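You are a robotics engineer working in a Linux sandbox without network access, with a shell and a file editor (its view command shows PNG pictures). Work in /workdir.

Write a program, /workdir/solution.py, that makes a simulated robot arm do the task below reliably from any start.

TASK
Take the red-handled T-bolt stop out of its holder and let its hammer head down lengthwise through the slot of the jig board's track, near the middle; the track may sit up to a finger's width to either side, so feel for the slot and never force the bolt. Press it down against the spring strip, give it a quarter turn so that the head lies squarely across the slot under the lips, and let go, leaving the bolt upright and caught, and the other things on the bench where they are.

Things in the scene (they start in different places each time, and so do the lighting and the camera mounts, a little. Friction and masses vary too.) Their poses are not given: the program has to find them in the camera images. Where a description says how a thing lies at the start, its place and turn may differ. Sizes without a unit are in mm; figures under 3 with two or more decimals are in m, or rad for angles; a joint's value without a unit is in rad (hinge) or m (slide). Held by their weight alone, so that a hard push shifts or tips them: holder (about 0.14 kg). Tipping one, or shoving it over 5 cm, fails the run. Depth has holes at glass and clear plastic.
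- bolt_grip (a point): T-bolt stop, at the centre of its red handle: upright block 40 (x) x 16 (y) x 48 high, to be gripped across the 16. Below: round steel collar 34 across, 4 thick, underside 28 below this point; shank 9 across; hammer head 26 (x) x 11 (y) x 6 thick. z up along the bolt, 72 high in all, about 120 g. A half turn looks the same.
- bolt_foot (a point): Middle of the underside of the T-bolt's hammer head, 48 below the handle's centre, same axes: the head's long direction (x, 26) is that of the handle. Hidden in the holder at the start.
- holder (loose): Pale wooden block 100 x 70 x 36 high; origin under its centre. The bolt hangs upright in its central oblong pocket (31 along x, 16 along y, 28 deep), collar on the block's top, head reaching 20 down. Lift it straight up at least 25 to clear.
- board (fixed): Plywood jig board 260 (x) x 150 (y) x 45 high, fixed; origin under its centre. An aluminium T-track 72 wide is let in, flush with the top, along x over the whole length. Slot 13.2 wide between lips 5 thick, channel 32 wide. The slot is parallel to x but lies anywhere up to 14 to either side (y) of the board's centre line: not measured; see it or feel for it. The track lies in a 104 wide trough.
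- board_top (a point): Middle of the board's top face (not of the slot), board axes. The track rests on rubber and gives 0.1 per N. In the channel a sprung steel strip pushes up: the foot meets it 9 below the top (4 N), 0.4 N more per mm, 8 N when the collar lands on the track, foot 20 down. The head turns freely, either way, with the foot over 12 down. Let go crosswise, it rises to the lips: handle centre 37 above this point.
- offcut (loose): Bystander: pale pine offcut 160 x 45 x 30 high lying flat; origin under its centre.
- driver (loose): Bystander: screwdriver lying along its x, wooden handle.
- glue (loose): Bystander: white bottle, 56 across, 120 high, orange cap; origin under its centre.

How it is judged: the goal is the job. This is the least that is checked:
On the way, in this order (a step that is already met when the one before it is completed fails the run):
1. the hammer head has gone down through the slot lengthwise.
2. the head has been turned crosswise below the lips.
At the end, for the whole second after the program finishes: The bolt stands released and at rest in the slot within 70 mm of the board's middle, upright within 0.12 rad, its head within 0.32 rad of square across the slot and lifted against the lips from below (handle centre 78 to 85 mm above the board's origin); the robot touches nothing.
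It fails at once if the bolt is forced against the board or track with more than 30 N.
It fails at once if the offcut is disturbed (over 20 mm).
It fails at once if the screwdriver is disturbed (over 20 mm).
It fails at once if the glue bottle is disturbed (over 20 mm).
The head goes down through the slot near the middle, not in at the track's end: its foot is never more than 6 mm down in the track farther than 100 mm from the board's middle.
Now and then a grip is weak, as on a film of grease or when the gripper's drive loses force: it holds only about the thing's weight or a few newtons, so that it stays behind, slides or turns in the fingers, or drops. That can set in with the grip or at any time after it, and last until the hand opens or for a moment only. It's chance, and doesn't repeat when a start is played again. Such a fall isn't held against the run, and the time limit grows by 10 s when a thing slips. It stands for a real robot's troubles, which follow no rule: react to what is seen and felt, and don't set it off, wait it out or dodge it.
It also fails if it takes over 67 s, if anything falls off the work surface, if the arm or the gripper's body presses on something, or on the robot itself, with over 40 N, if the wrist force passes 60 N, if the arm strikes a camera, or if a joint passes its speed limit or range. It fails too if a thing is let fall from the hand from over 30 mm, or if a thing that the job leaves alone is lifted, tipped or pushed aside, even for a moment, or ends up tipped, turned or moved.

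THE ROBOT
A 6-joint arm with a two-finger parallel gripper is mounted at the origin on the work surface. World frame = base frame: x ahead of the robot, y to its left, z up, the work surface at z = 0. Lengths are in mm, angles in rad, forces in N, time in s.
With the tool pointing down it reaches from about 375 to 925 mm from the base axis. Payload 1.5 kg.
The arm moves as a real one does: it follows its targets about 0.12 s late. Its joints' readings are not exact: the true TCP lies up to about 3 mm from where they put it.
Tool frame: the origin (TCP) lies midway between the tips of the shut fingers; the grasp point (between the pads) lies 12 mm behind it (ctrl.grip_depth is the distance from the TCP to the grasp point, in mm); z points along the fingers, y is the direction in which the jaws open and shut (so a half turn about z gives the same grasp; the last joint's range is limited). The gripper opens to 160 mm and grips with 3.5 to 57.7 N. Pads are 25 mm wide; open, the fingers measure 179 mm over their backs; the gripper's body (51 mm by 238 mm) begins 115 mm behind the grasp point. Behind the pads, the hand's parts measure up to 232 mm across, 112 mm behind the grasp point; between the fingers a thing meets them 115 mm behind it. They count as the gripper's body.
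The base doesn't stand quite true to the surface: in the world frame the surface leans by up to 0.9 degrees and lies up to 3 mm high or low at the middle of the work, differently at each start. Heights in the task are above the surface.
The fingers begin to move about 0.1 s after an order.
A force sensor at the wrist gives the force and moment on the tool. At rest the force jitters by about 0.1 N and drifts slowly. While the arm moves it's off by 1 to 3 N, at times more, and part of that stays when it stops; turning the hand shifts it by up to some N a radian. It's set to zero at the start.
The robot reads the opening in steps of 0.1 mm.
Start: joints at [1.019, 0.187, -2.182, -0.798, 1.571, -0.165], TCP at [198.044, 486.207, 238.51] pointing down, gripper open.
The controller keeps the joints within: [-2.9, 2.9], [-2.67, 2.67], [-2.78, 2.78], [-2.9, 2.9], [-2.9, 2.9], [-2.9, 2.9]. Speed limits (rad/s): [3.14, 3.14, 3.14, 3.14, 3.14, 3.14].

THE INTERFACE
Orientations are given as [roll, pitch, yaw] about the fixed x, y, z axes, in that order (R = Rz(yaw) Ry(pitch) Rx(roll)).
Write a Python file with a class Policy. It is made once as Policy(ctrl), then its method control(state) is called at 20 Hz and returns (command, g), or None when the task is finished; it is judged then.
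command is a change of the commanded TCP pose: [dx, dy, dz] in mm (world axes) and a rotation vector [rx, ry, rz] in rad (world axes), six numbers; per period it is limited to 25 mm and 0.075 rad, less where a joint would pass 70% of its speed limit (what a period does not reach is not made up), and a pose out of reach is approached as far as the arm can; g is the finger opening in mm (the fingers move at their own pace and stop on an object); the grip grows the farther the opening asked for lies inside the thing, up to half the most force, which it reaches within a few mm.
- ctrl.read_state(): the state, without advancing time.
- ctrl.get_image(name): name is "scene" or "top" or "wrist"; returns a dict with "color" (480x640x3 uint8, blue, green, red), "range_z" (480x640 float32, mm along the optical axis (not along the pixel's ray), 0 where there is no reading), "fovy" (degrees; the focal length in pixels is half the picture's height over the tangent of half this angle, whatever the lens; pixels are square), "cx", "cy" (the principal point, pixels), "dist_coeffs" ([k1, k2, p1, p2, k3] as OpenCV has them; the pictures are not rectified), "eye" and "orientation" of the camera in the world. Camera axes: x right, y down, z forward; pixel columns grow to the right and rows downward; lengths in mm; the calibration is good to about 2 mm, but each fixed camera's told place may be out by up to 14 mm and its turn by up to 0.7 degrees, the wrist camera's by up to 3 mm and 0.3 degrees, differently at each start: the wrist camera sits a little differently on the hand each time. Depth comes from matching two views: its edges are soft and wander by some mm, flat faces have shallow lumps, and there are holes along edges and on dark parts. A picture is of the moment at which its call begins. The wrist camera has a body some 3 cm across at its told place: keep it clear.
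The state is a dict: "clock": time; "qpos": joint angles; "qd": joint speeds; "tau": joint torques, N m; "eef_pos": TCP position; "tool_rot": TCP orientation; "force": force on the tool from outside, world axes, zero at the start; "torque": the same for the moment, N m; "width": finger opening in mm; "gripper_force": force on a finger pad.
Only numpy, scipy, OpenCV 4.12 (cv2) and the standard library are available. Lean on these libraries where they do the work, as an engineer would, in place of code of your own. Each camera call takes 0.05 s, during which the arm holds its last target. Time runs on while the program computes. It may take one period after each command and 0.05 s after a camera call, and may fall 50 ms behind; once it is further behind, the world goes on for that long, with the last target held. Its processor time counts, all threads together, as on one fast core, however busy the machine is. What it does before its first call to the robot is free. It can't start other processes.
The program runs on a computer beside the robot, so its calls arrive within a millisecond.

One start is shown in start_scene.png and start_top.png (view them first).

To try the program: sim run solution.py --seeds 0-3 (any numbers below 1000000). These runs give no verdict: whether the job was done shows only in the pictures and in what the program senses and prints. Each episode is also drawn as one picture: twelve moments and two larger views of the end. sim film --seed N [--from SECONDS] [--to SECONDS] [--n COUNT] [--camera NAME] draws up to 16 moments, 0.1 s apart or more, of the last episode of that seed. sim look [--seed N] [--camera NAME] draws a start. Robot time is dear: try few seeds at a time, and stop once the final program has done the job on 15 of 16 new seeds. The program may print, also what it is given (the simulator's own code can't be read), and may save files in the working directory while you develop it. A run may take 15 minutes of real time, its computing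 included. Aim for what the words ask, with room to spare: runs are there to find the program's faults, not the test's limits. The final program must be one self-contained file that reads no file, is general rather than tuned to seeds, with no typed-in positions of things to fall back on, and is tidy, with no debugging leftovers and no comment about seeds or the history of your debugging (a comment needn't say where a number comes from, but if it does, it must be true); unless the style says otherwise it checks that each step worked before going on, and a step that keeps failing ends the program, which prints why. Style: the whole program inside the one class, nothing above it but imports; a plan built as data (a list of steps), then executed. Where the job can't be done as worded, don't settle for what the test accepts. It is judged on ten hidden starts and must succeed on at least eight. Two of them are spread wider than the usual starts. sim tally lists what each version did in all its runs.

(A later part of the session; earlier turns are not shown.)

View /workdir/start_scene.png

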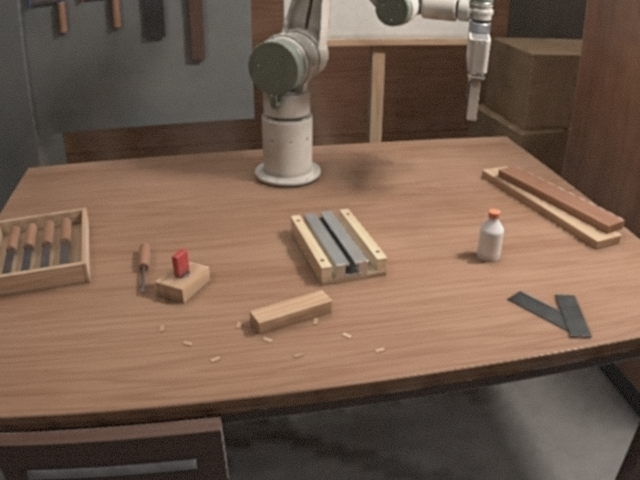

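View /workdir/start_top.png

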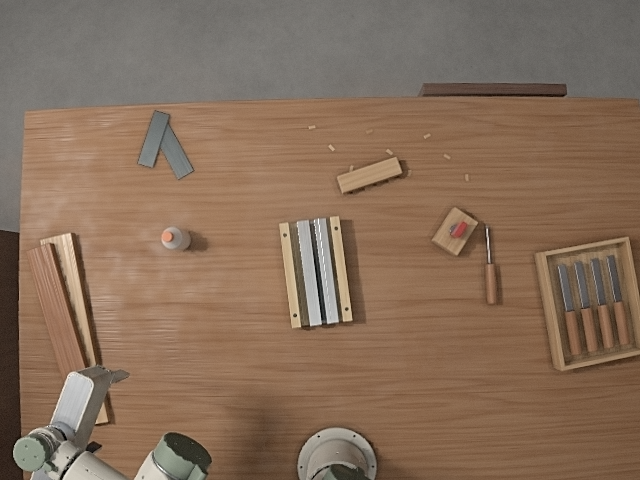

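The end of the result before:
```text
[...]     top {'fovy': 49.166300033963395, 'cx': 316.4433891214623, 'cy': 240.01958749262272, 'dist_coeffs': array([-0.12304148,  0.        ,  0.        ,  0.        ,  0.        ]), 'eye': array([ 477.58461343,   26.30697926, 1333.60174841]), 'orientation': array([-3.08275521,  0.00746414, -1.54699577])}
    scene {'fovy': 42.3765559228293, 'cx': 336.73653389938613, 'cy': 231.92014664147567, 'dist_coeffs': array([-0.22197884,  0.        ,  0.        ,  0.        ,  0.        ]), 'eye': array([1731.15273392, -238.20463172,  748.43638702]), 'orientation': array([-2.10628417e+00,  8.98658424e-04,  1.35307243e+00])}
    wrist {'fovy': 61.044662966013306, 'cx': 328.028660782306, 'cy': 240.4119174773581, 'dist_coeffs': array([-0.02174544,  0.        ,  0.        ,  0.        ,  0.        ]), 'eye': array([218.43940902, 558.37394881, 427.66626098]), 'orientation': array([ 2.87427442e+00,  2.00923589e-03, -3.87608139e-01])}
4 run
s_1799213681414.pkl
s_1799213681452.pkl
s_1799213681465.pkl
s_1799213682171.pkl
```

```bash
cd /workdir; ls -R run | head; cat > lib.py <<'E'
import numpy as np, cv2, pickle, glob
from scipy.spatial.transform import Rotation as Rot
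def rays(im,px):
    f=240/np.tan(np.radians(im['fovy'])/2)
    K=np.array([[f,0,im['cx']],[0,f,im['cy']],[0,0,1]])
    u=cv2.undistortPoints(px.reshape(-1,1,2).astype(np.float32),K,im['dist_coeffs']).reshape(-1,2)
    return np.c_[u,np.ones(len(u))]@Rot.from_euler('xyz',im['orientation']).as_matrix().T
def cloud(im):
    g=np.mgrid[:480,:640][::-1].transpose(1,2,0)
    return im['eye']+rays(im,g).reshape(480,640,3)*im['range_z'][...,None]
def hv(im,lo=-10,hi=100):
    P=cloud(im); v=cv2.applyColorMap(np.clip((P[...,2]-lo)/(hi-lo)*255,0,255).astype(np.uint8),cv2.COLORMAP_JET); v[im['range_z']==0]=0
    return v
E
python3 -c "
from lib import *
f=sorted(glob.glob('d/s_*'))
r=[]
for x in f[:2]:
    d=pickle.load(open(x,'rb'))
    r.append(np.hstack([hv(d[n]) for n in ('top','scene','wrist')]))
    st=d['st'];R=Rot.from_euler('xyz',st['tool_rot']).as_matrix()
    print(R.T@(d['wrist']['eye']-st['eef_pos']), R.T@Rot.from_euler('xyz',d['wrist']['orientation']).as_matrix())
cv2.imwrite('m.png',np.vstack(r))"
```

View /workdir/m.png

```text
[  76.99619989   -8.01142564 -198.08424566] [[-6.62049052e-04 -9.69323356e-01 -2.45788108e-01]
 [ 9.99999184e-01 -9.10346234e-04  8.96590793e-04]
 [-1.09283867e-03 -2.45787314e-01  9.69323167e-01]]
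[  77.08660316   -7.99024194 -198.36986198] [[-6.69601470e-04 -9.69476330e-01 -2.45184006e-01]
 [ 9.99999048e-01 -9.44879202e-04  1.00511120e-03]
 [-1.20610078e-03 -2.45183099e-01  9.69476041e-01]]
ls: cannot access 'run': No such file or directory
```

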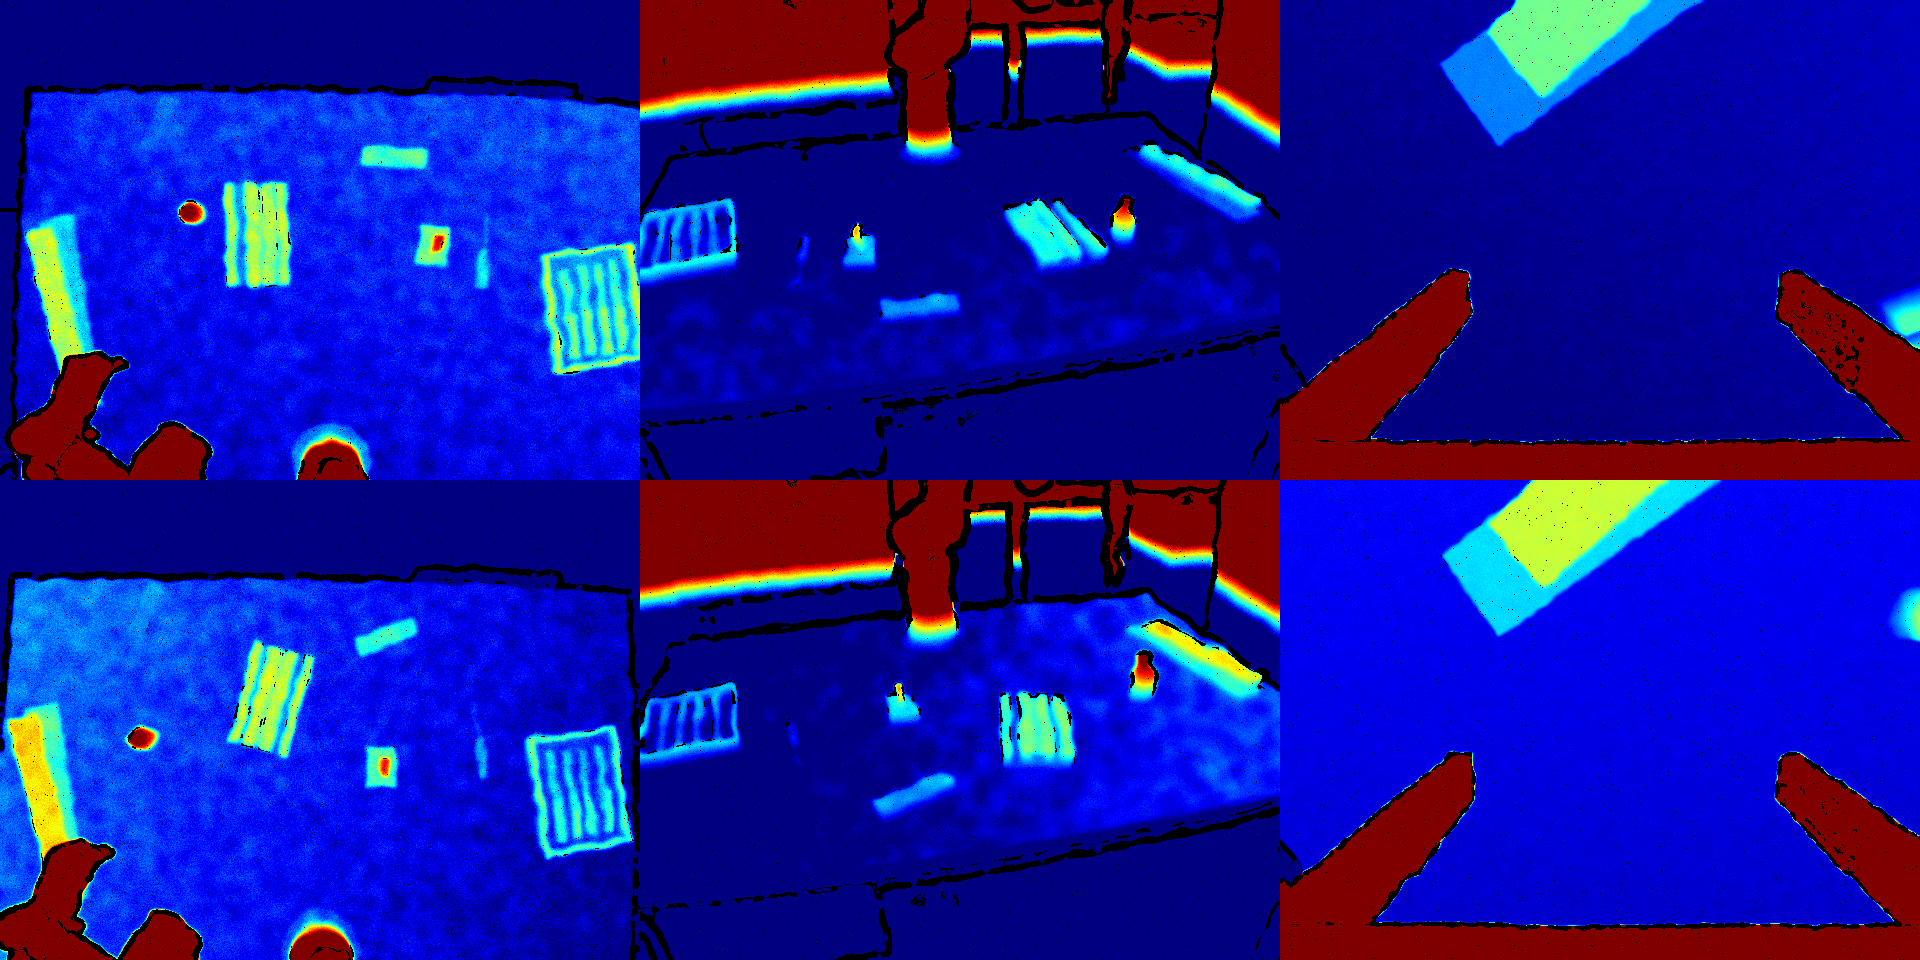

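```bash
cd /workdir; cat > p1.py <<'E'
import numpy as np, pickle, time, cv2
from scipy.spatial.transform import Rotation as Rot
def cloud(im):
    f=240/np.tan(np.radians(im['fovy'])/2)
    K=np.array([[f,0,im['cx']],[0,f,im['cy']],[0,0,1]])
    g=np.mgrid[:480,:640][::-1].transpose(1,2,0)
    u=cv2.undistortPoints(g.reshape(-1,1,2).astype(np.float32),K,im['dist_coeffs']).reshape(-1,2)
    r=np.c_[u,np.ones(len(u))]@Rot.from_euler('xyz',im['orientation']).as_matrix().T
    return im['eye']+r.reshape(480,640,3)*im['range_z'][...,None]
def red(im):
    c=im['color'].astype(float); return (c[...,2]>1.8*c[...,1])&(c[...,1]<1.25*c[...,0])&(c[...,2]>60)&(im['range_z']>0)
def rect(p):
    c,(w,h),a=cv2.minAreaRect(p[:,:2].astype(np.float32)); a=np.radians(a)
    if w<h: w,h,a=h,w,a+np.pi/2
    return np.array(c),w,h,(a+np.pi/2)%np.pi-np.pi/2
class Policy:
    def __init__(s,ctrl):
        s.c=ctrl; s.g=160; s.gen=s.run(); s.log=[]; s.ims={}
    def control(s,st):
        s.st=st
        try: d=next(s.gen)
        except StopIteration:
            pickle.dump((s.log,s.ims),open('d/r_%d.pkl'%(time.time()*1000),'wb')); return None
        s.p=s.p+d[:3]; s.R=Rot.from_rotvec(d[3:])*s.R
        s.log.append(dict(st,cmd=s.p.copy(),cR=s.R.as_rotvec(),g=s.g))
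        return d,s.g
    def wait(s,n):
        for i in range(n): yield np.zeros(6)
    def move(s,p,yaw,T,w=10):
        d=np.r_[np.array(p)-s.p,(Rot.from_euler('xyz',[np.pi,0,yaw])*s.R.inv()).as_rotvec()]
        t=np.linspace(0,1,int(T*20)+1); u=t**3*(10-15*t+6*t*t)
        for k in np.diff(u): yield d*k
        yield from s.wait(w)
        if w: print(round(s.st['clock'],2),'err',(s.st['eef_pos']-s.p).round(2),(Rot.from_euler('xyz',s.st['tool_rot'])*s.R.inv()).as_rotvec().round(4),'F',s.st['force'].round(2),s.st['width'],s.st['gripper_force'])
    def snap(s,n):
        s.ims[n]=im=s.c.get_image('wrist'); im['st']=s.st; return im
    def run(s):
        s.p=s.st['eef_pos'].copy(); s.R=Rot.from_euler('xyz',s.st['tool_rot'])
        im=s.ims['top']=s.c.get_image('top'); P=cloud(im)
        m=red(im)&(P[...,2]>45); b=np.median(P[m],0); print('bolt',b)
        m=((P[...,2]>25)&(P[...,2]<70)&(im['range_z']>0)).astype(np.uint8)
        m=cv2.morphologyEx(m,cv2.MORPH_CLOSE,np.ones((7,7)))
        n,l,stt,_=cv2.connectedComponentsWithStats(m)
        c=[rect(P[(l==i)&(im['range_z']>0)]) for i in range(1,n) if stt[i,4]>2000]
        c,w,h,a=min(c,key=lambda r:abs(r[1]-260)+abs(r[2]-150)); print(c,w,h,a)
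        s.g=70
        yield from s.move([*c,190],a,2.0); s.snap('b1')
        yield from s.move([*c,110],a,1.0); s.snap('b2')
        yield from s.move([*c,150],a,.6,0)
        yield from s.move([*b[:2],150],0,1.5); im=s.snap('h1')
        for k,z in (('h2',110),('h3',None)):
            P=cloud(im); m=red(im); q=P[m]; zt=np.percentile(q[:,2],85); q=q[abs(q[:,2]-zt)<3]; hc,w,h,ha=rect(q); zt=np.median(q[:,2]); print(hc,w,h,ha,zt)
            yield from s.move([*hc,z or zt-24-11.5],ha,1.0); im=s.snap(k)
        s.g=0; yield from s.wait(25); s.snap('g')
        yield from s.move([*hc,130],ha,1.0); s.snap('l')
        yield from s.move([*c,110],a,1.5); s.snap('s1')
        yield from s.move([*c,95],a,.6); s.snap('s2')
        for i in range(6): yield from s.move([c[0],c[1]+.5*min(i+1,5-i),95],a,.1,8)
E
sim run p1.py --seeds 0-1
```

```text
seed 0: ran (20.25 s)
  peaks (forces smoothed over 0.04 s; joint_speed as a share of its limit): {'wrist_N': 2.62, 'joint_speed': 0.36}
  printed:
    bolt [ 594.02790754 -156.41739083   81.92032947]
    [484.45785522 158.31877136] 272.1676330566406 165.21804809570312 -0.3034813209683067
    2.55 err [2.91 5.18 4.8 ] [-0.0064 -0.0124  0.0004] F [ 0.75 -1.28 -0.52] 69.94699999999999 0.0
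    4.1 err [3.27 4.89 4.96] [-0.0063 -0.0129 -0.0002] F [ 0.75 -1.37 -0.16] 69.94699999999999 0.0
    6.75 err [2.91 5.29 4.46] [-0.0022 -0.0132  0.0005] F [ 0.94 -0.63  0.06] 69.94699999999999 0.0
    [ 585.02740479 -155.72998047] 38.30369567871094 14.02523136138916 0.06525812015724775 89.75306524526792
    8.3 err [3.22 4.9  5.01] [-0.0017 -0.0144  0.    ] F [ 1.11 -0.75 -0.09] 69.94699999999999 0.0
    [ 584.61737061 -155.86503601] 38.20055389404297 14.28368854522705 0.039657339851830065 89.57128858458947
    9.85 err [3.28 4.85 5.12] [-0.002  -0.0146 -0.    ] F [ 1.06 -1.05  0.12] 69.94699999999999 0.0
    12.7 err [2.85 4.99 4.51] [-0.0015 -0.0133 -0.0001] F [ 1.11 -0.67 -1.53] 15.933 28.75639647245407
    14.75 err [3.2  4.82 4.87] [-0.0063 -0.0127 -0.0004] F [ 0.86 -1.49 -1.42] 15.933 28.75636875629425
    15.9 err [3.15 4.89 4.66] [-0.0064 -0.0124 -0.0002] F [ 1.07 -1.16 -1.43] 15.933 28.75641703605652
    16.45 err [2.93 4.96 4.75] [-0.0064 -0.0125  0.0001] F [ 0.87 -1.15 -1.48] 15.933 28.756175637245178
    16.95 err [3.02 4.96 4.8 ] [-0.0064 -0.0125  0.    ] F [ 0.95 -1.27 -1.49] 15.933 28.75624716281891
    17.45 err [3.11 4.97 4.88] [-0.0063 -0.0127  0.    ] F [ 0.83 -1.3  -1.37] 15.933 28.75687748193741
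    17.95 err [3.11 5.47 4.88] [-0.0063 -0.0127  0.0008] F [ 0.75 -1.26 -1.61] 15.933 28.756520748138428
    18.45 err [3.05 4.92 4.72] [-0.0066 -0.0122 -0.    ] F [ 0.81 -1.52 -1.43] 15.933 28.756754994392395
    18.95 err [3.04 4.88 4.7 ] [-0.0066 -0.0123 -0.0001] F [ 0.92 -1.28 -1.57] 15.933 28.756870329380035
seed 1: ran (20.25 s)
  peaks (forces smoothed over 0.04 s; joint_speed as a share of its limit): {'wrist_N': 2.48, 'joint_speed': 0.25}
  printed:
    bolt [405.92758867 -55.4663372   67.73287509]
    [459.37271118 196.05227661] 257.9369201660156 110.35945129394531 0.27081678467113046
    2.55 err [1.11 2.03 4.07] [ 0.0011 -0.0113  0.0003] F [-0.91  0.12 -0.24] 69.94699999999999 0.0
    4.1 err [1.46 1.78 4.23] [ 0.0012 -0.0117 -0.0003] F [-0.89  0.22 -0.37] 69.94699999999999 0.0
    6.75 err [1.45 1.99 4.34] [-0.0021 -0.0119  0.0003] F [-0.96  0.39 -0.02] 69.94699999999999 0.0
    [413.9382019  -67.30695343] 38.74321365356445 13.610797882080078 0.24832858637331068 88.09984920886052
    8.3 err [1.27 1.85 4.04] [ 0.0007 -0.0113  0.    ] F [-0.64 -0.11  0.29] 69.94699999999999 0.0
    [413.65484619 -68.097229  ] 38.434513092041016 14.010488510131836 0.24864896465244724 88.37454346150801
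    9.85 err [1.38 1.71 4.18] [ 0.0007 -0.0117 -0.0003] F [-0.82  0.04  0.22] 69.94699999999999 0.0
    12.7 err [0.92 1.94 3.7 ] [ 0.0013 -0.0105 -0.0003] F [-0.9   0.16 -1.  ] 15.933 28.849004209041595
    14.75 err [1.22 1.39 3.86] [ 0.0007 -0.0109 -0.0009] F [-0.72 -0.1  -1.62] 15.933 28.849041759967804
    15.9 err [1.17 1.86 3.85] [ 0.001  -0.0109 -0.    ] F [-0.81 -0.05 -1.69] 15.933 28.84915441274643
    16.45 err [1.03 1.83 3.98] [ 0.0011 -0.0112  0.    ] F [-0.79 -0.19 -1.55] 15.933 28.848917484283447
    16.95 err [1.24 1.84 4.1 ] [ 0.0011 -0.0114 -0.0001] F [-1.13 -0.28 -1.4 ] 15.933 28.84911060333252
    17.45 err [1.3  1.88 4.17] [ 0.0012 -0.0115 -0.0001] F [-0.93  0.2  -1.25] 15.933 28.849074840545654
    17.95 err [1.3  2.37 4.17] [ 0.0012 -0.0115  0.0008] F [-0.94  0.27 -1.37] 15.933 28.848865628242493
    18.45 err [1.23 1.83 4.  ] [ 0.001  -0.0111 -0.0001] F [-0.96 -0.12 -1.27] 15.933 28.848838806152344
    18.95 err [1.2  1.79 3.95] [ 0.001  -0.0111 -0.0002] F [-0.44 -0.19 -1.54] 15.933 28.849201798439026
seed 0 drawn, picture: /workdir/pics/film_6_0.png
seed 1 drawn, picture: /workdir/pics/film_6_1.png
2 run
```

```bash
cd /workdir; python3 -c "
from lib import *
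np.set_printoptions(precision=3,suppress=True,linewidth=200)
f=sorted(glob.glob('d/r_*'))
for j,x in enumerate(f):
    log,ims=pickle.load(open(x,'rb'))
    ks=['b1','b2','h1','h2','h3','g','l','s1','s2']
    im=[ims[k]['color'] for k in ks]
    cv2.imwrite(f'm{j}.png',np.vstack([np.hstack(im[i:i+3]) for i in (0,3,6)]))
    if j==0:
      im=[hv(ims[k],0,160 if k in('l','s1','s2') else 100) for k in ks]
      cv2.imwrite(f'm.png',np.vstack([np.hstack(im[i:i+3]) for i in (0,3,6)]))
      for l in log[:8]+log[185:330:2]: print(round(l['clock'],2),l['eef_pos'],l['eef_pos']-l['cmd'],l['force'],l['torque'],round(l['width'],1),round(l['gripper_force'],1))
"
```

View /workdir/m0.png

View /workdir/m1.png

View /workdir/m.png

```text
0.0 [196.799 484.383 234.478] [-0.04   0.043  0.007] [0. 0. 0.] [0.013 0.009 0.005] 160.0 0.0
0.1 [196.805 484.398 234.492] [-0.298  0.349  0.066] [ 0.141 -0.037  0.031] [ 0.014 -0.003  0.005] 160.0 0.0
0.15 [196.81  484.4   234.495] [-0.976  1.1    0.185] [ 0.061  0.004 -0.014] [-0.011 -0.002 -0.004] 160.0 0.0
0.2 [196.803 484.394 234.488] [-2.244  2.479  0.391] [-0.078 -0.061 -0.17 ] [-0.013  0.002 -0.004] 155.6 0.0
0.25 [196.882 484.344 234.558] [-4.132  4.589  0.794] [-0.447  0.276 -0.76 ] [0.024 0.048 0.009] 147.5 0.0
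0.3 [197.792 484.206 235.191] [-5.994  7.496  1.897] [-0.375  0.645 -0.159] [0.024 0.026 0.002] 138.0 0.0
0.35 [199.404 483.621 236.095] [-8.032 10.918  3.419] [-0.284  0.874  0.572] [0.044 0.049 0.012] 128.0 0.0
0.4 [201.454 481.856 236.474] [-10.554  14.173   4.573] [-0.299  0.748  0.721] [0.057 0.037 0.006] 118.0 0.0
9.5 [415.334 -66.474  57.048] [1.679 1.624 4.173] [-0.419  0.028  0.249] [ 0.001  0.023 -0.004] 69.9 0.0
9.6 [415.131 -66.416  56.996] [1.476 1.681 4.121] [-0.514  0.09   0.181] [ 0.005  0.039 -0.006] 69.9 0.0
9.7 [415.078 -66.42   57.047] [1.423 1.678 4.173] [-0.644  0.011  0.186] [ 0.003  0.023 -0.006] 69.9 0.0
9.8 [415.043 -66.398  57.059] [1.388 1.699 4.185] [-0.81  -0.048  0.269] [-0.02   0.025  0.006] 69.9 0.0
9.95 [415.007 -66.382  57.053] [1.352 1.716 4.178] [-0.866  0.001  0.124] [-0.01   0.027 -0.015] 69.9 0.0
10.05 [414.994 -66.373  57.051] [1.339 1.724 4.177] [-0.786  0.133  0.238] [0.002 0.035 0.004] 65.7 0.0
10.15 [414.986 -66.37   57.05 ] [1.331 1.727 4.176] [-0.715  0.046  0.109] [-0.009  0.026  0.006] 48.0 0.0
10.25 [414.981 -66.365  57.047] [1.326 1.732 4.173] [-0.744 -0.099  0.099] [-0.012  0.027  0.017] 28.0 0.0
10.35 [415.119 -66.373  57.133] [1.464 1.724 4.259] [-0.62  -0.273  0.788] [-0.034 -0.096 -0.02 ] 15.9 28.8
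10.45 [415.124 -66.375  57.131] [1.469 1.722 4.257] [-0.629  0.077  0.809] [0.016 0.023 0.007] 15.9 28.8
10.55 [415.118 -66.374  57.134] [1.463 1.723 4.26 ] [-0.366 -0.003  0.435] [ 0.011 -0.025  0.009] 15.9 28.8
10.65 [415.121 -66.373  57.136] [1.466 1.724 4.262] [-0.547 -0.011  0.541] [ 0.016 -0.014  0.003] 15.9 28.8
10.75 [415.119 -66.371  57.134] [1.464 1.726 4.26 ] [-0.422  0.045  0.452] [-0.006 -0.015  0.005] 15.9 28.8
10.85 [415.12  -66.371  57.135] [1.465 1.726 4.261] [-0.556 -0.02   0.34 ] [-0.021 -0.015 -0.008] 15.9 28.8
10.95 [415.119 -66.372  57.137] [1.465 1.725 4.262] [-0.463  0.007  0.392] [-0.009 -0.008 -0.022] 15.9 28.8
11.05 [415.121 -66.37   57.136] [1.466 1.728 4.262] [-0.468  0.025  0.321] [-0.002 -0.016  0.   ] 15.9 28.8
11.15 [415.114 -66.368  57.14 ] [1.459 1.729 4.176] [-0.229 -0.149 -0.035] [-0.037 -0.072  0.009] 15.9 28.8
11.3 [415.097 -66.367  57.143] [1.443 1.73  2.216] [-0.24  -0.113 -0.306] [-0.021 -0.085 -0.015] 15.9 28.8
11.4 [414.678 -66.405  57.553] [ 1.023  1.693 -3.305] [-0.28  -0.512 -1.89 ] [-0.117  0.001  0.002] 15.9 28.8
11.5 [413.925 -66.095  60.44 ] [  0.27    2.003 -10.572] [-0.678 -0.399 -2.639] [-0.091  0.019 -0.009] 15.9 28.8
11.6 [413.825 -66.062  68.13 ] [  0.17    2.036 -16.124] [-1.068 -0.224 -2.458] [-0.119  0.002  0.005] 15.9 28.8
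11.7 [413.102 -65.675  79.52 ] [ -0.553   2.423 -19.1  ] [-1.202 -0.104 -2.601] [-0.02   0.044  0.004] 15.9 28.8
11.8 [412.901 -65.585  93.544] [ -0.754   2.512 -18.318] [-0.702  0.043 -1.748] [-0.021  0.045  0.01 ] 15.9 28.8
11.9 [413.331 -65.662 108.222] [ -0.324   2.435 -13.794] [-0.925  0.281 -0.506] [-0.016  0.016 -0.004] 15.9 28.8
12.0 [413.648 -65.736 120.944] [-0.007  2.361 -7.003] [-0.1   -0.627 -1.347] [-0.004  0.046 -0.007] 15.9 28.8
12.1 [413.82  -65.789 129.888] [ 0.165  2.308 -0.022] [-0.242  0.347 -1.46 ] [ 0.011  0.033 -0.003] 15.9 28.8
12.2 [413.854 -65.787 134.187] [0.199 2.31  4.187] [-0.836  0.398 -0.871] [0.005 0.054 0.003] 15.9 28.8
12.3 [413.862 -65.87  134.293] [0.207 2.228 4.293] [-0.548  0.207 -1.224] [0.008 0.017 0.009] 15.9 28.8
12.4 [413.964 -65.871 133.838] [0.31  2.226 3.838] [-0.575 -0.101 -1.31 ] [-0.003  0.015  0.019] 15.9 28.8
12.5 [414.16  -65.963 133.585] [0.505 2.135 3.585] [-0.776  0.241 -1.334] [ 0.014  0.035 -0.002] 15.9 28.8
12.6 [414.413 -66.083 133.631] [0.759 2.015 3.631] [-0.823  0.09  -1.102] [ 0.006  0.031 -0.002] 15.9 28.8
12.7 [414.57  -66.154 133.695] [0.9   1.85  3.702] [-0.901  0.16  -1.003] [ 0.003  0.026 -0.006] 15.9 28.8
12.85 [414.694 -66.2   133.753] [ 0.648 -0.363  3.924] [-0.758  0.286 -1.101] [-0.006  0.041  0.007] 15.9 28.8
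12.95 [414.841 -65.519 133.701] [-0.436 -6.798  4.411] [-0.858 -0.358 -0.876] [-0.074  0.046 -0.005] 15.9 28.8
13.05 [415.29  -61.391 133.206] [ -2.329 -16.201   4.941] [-1.251 -0.78  -1.29 ] [-0.103  0.058  0.01 ] 15.9 28.8
13.15 [417.247 -51.69  132.681] [ -3.864 -26.67    5.943] [-1.087 -0.85  -0.837] [-0.132  0.037 -0.002] 15.9 28.8
13.25 [420.137 -35.41  131.471] [ -5.478 -36.414   6.703] [-0.057 -0.37  -1.012] [-0.116  0.041  0.008] 15.9 28.8
13.35 [423.983 -12.883 129.678] [ -6.883 -44.231   7.207] [-0.306 -1.102 -1.642] [-0.102  0.04  -0.002] 15.9 28.8
13.45 [428.73   14.918 127.474] [ -7.784 -49.059   7.474] [-1.324 -1.722 -1.154] [-0.077  0.042 -0.003] 15.9 28.8
13.55 [434.66   46.237 125.449] [ -7.502 -50.37    7.919] [-0.694 -0.065 -0.75 ] [-0.028  0.021  0.012] 15.9 28.8
13.65 [440.059  79.136 122.759] [ -7.354 -47.815   7.527] [ 0.025  0.047 -2.05 ] [ 0.011  0.026 -0.003] 15.9 28.8
13.75 [445.371 111.169 120.224] [ -6.546 -41.806   6.962] [ 0.291  0.058 -1.289] [0.035 0.033 0.008] 15.9 28.8
13.85 [450.123 140.137 117.927] [ -5.285 -33.007   6.193] [-0.025  1.087 -2.577] [0.088 0.016 0.003] 15.9 28.8
13.95 [454.007 164.145 116.008] [ -3.743 -22.531   5.298] [-1.024  1.295 -1.625] [0.108 0.013 0.006] 15.9 28.8
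14.05 [456.841 181.891 114.56 ] [ -2.14  -11.9     4.389] [-0.336  0.576 -1.03 ] [0.083 0.019 0.006] 15.9 28.8
14.15 [458.636 192.486 113.701] [-0.721 -3.474  3.694] [-0.083  0.884 -1.51 ] [ 0.098  0.022 -0.005] 15.9 28.8
14.25 [459.743 196.83  113.59 ] [0.371 0.778 3.59 ] [-0.602  0.43  -1.075] [ 0.063  0.033 -0.007] 15.9 28.8
14.35 [460.19  197.376 113.724] [0.818 1.323 3.724] [-0.823 -0.159 -1.355] [ 0.017  0.048 -0.009] 15.9 28.8
14.45 [460.159 197.352 113.647] [0.786 1.299 3.647] [-1.354 -0.042 -1.647] [ 0.015  0.047 -0.008] 15.9 28.8
14.55 [460.36  197.346 113.737] [0.988 1.294 3.737] [-0.955 -0.064 -1.705] [-0.02   0.046  0.005] 15.9 28.8
14.65 [460.528 197.402 113.824] [1.155 1.35  3.824] [-0.838 -0.207 -1.525] [-0.004  0.037  0.003] 15.9 28.8
14.75 [460.597 197.44  113.86 ] [1.224 1.388 3.937] [-0.718 -0.102 -1.622] [-0.011  0.034 -0.003] 15.9 28.8
14.9 [460.649 197.495 113.892] [1.277 1.443 5.445] [-0.835  0.113 -1.626] [-0.014  0.028  0.002] 15.9 28.8
15.0 [460.708 197.697 113.711] [1.336 1.644 8.91 ] [-0.819 -0.296 -1.192] [-0.016  0.063  0.007] 15.9 28.8
15.1 [461.74  198.038 112.024] [ 2.367  1.986 11.825] [-0.78  -0.696 -0.678] [-0.007  0.023  0.004] 15.9 28.8
15.2 [461.612 198.01  107.537] [ 2.239  1.958 10.984] [-0.584 -0.27  -1.862] [-0.02   0.046  0.004] 15.9 28.8
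15.3 [460.507 197.749 102.186] [1.134 1.697 7.109] [-1.071  0.219 -2.126] [-0.009  0.046  0.007] 15.9 28.8
15.4 [460.133 197.665  99.034] [0.76  1.613 4.034] [-0.493 -0.03  -1.823] [-0.015  0.026  0.009] 15.9 28.8
15.5 [460.434 197.774  98.622] [1.061 1.722 3.622] [-0.475 -0.202 -1.705] [-0.018  0.028  0.001] 15.9 28.8
15.6 [460.814 197.88   98.939] [1.442 1.828 3.939] [-0.603 -0.158 -1.541] [0.006 0.018 0.005] 15.9 28.8
15.7 [460.675 197.862  98.88 ] [1.303 1.809 3.88 ] [-0.758 -0.269 -1.67 ] [0.018 0.034 0.014] 15.9 28.8
15.8 [460.559 197.893  98.821] [1.186 1.841 3.821] [-0.727 -0.041 -1.862] [-0.004  0.051 -0.01 ] 15.9 28.8
15.9 [460.545 197.912  98.855] [1.172 1.61  3.855] [-0.812 -0.052 -1.686] [-0.013  0.045  0.008] 15.9 28.8
16.05 [460.586 197.957  98.981] [1.213 1.404 3.981] [-0.886 -0.132 -1.618] [-0.013  0.052 -0.001] 15.9 28.8
16.15 [460.424 198.304  98.973] [1.051 1.752 3.973] [-0.735 -0.03  -1.613] [ 0.003  0.057 -0.007] 15.9 28.8
16.25 [460.409 198.383  98.983] [1.037 1.83  3.983] [-0.876 -0.221 -1.574] [-0.027  0.032 -0.013] 15.9 28.8
16.35 [460.401 198.38   98.976] [1.028 1.828 3.976] [-0.904 -0.218 -1.596] [-0.01   0.031  0.006] 15.9 28.8
16.45 [460.403 198.383  98.98 ] [1.03 1.58 3.98] [-0.789 -0.189 -1.553] [-0.002  0.049  0.01 ] 15.9 28.8
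16.55 [460.403 198.381  98.979] [1.03  1.329 3.979] [-1.068 -0.063 -1.589] [-0.021  0.034 -0.003] 15.9 28.8
16.65 [460.456 198.751  99.064] [1.083 1.699 4.064] [-0.928  0.087 -1.451] [ 0.011  0.05  -0.006] 15.9 28.8
16.75 [460.618 198.877  99.13 ] [1.246 1.824 4.13 ] [-1.092 -0.043 -1.203] [-0.002  0.021 -0.005] 15.9 28.8
16.85 [460.605 198.881  99.105] [1.232 1.829 4.105] [-1.059 -0.131 -1.381] [-0.008  0.036 -0.025] 15.9 28.8
16.95 [460.615 198.887  99.099] [1.242 1.585 4.099] [-1.13  -0.28  -1.398] [-0.005  0.035 -0.018] 15.9 28.8
```

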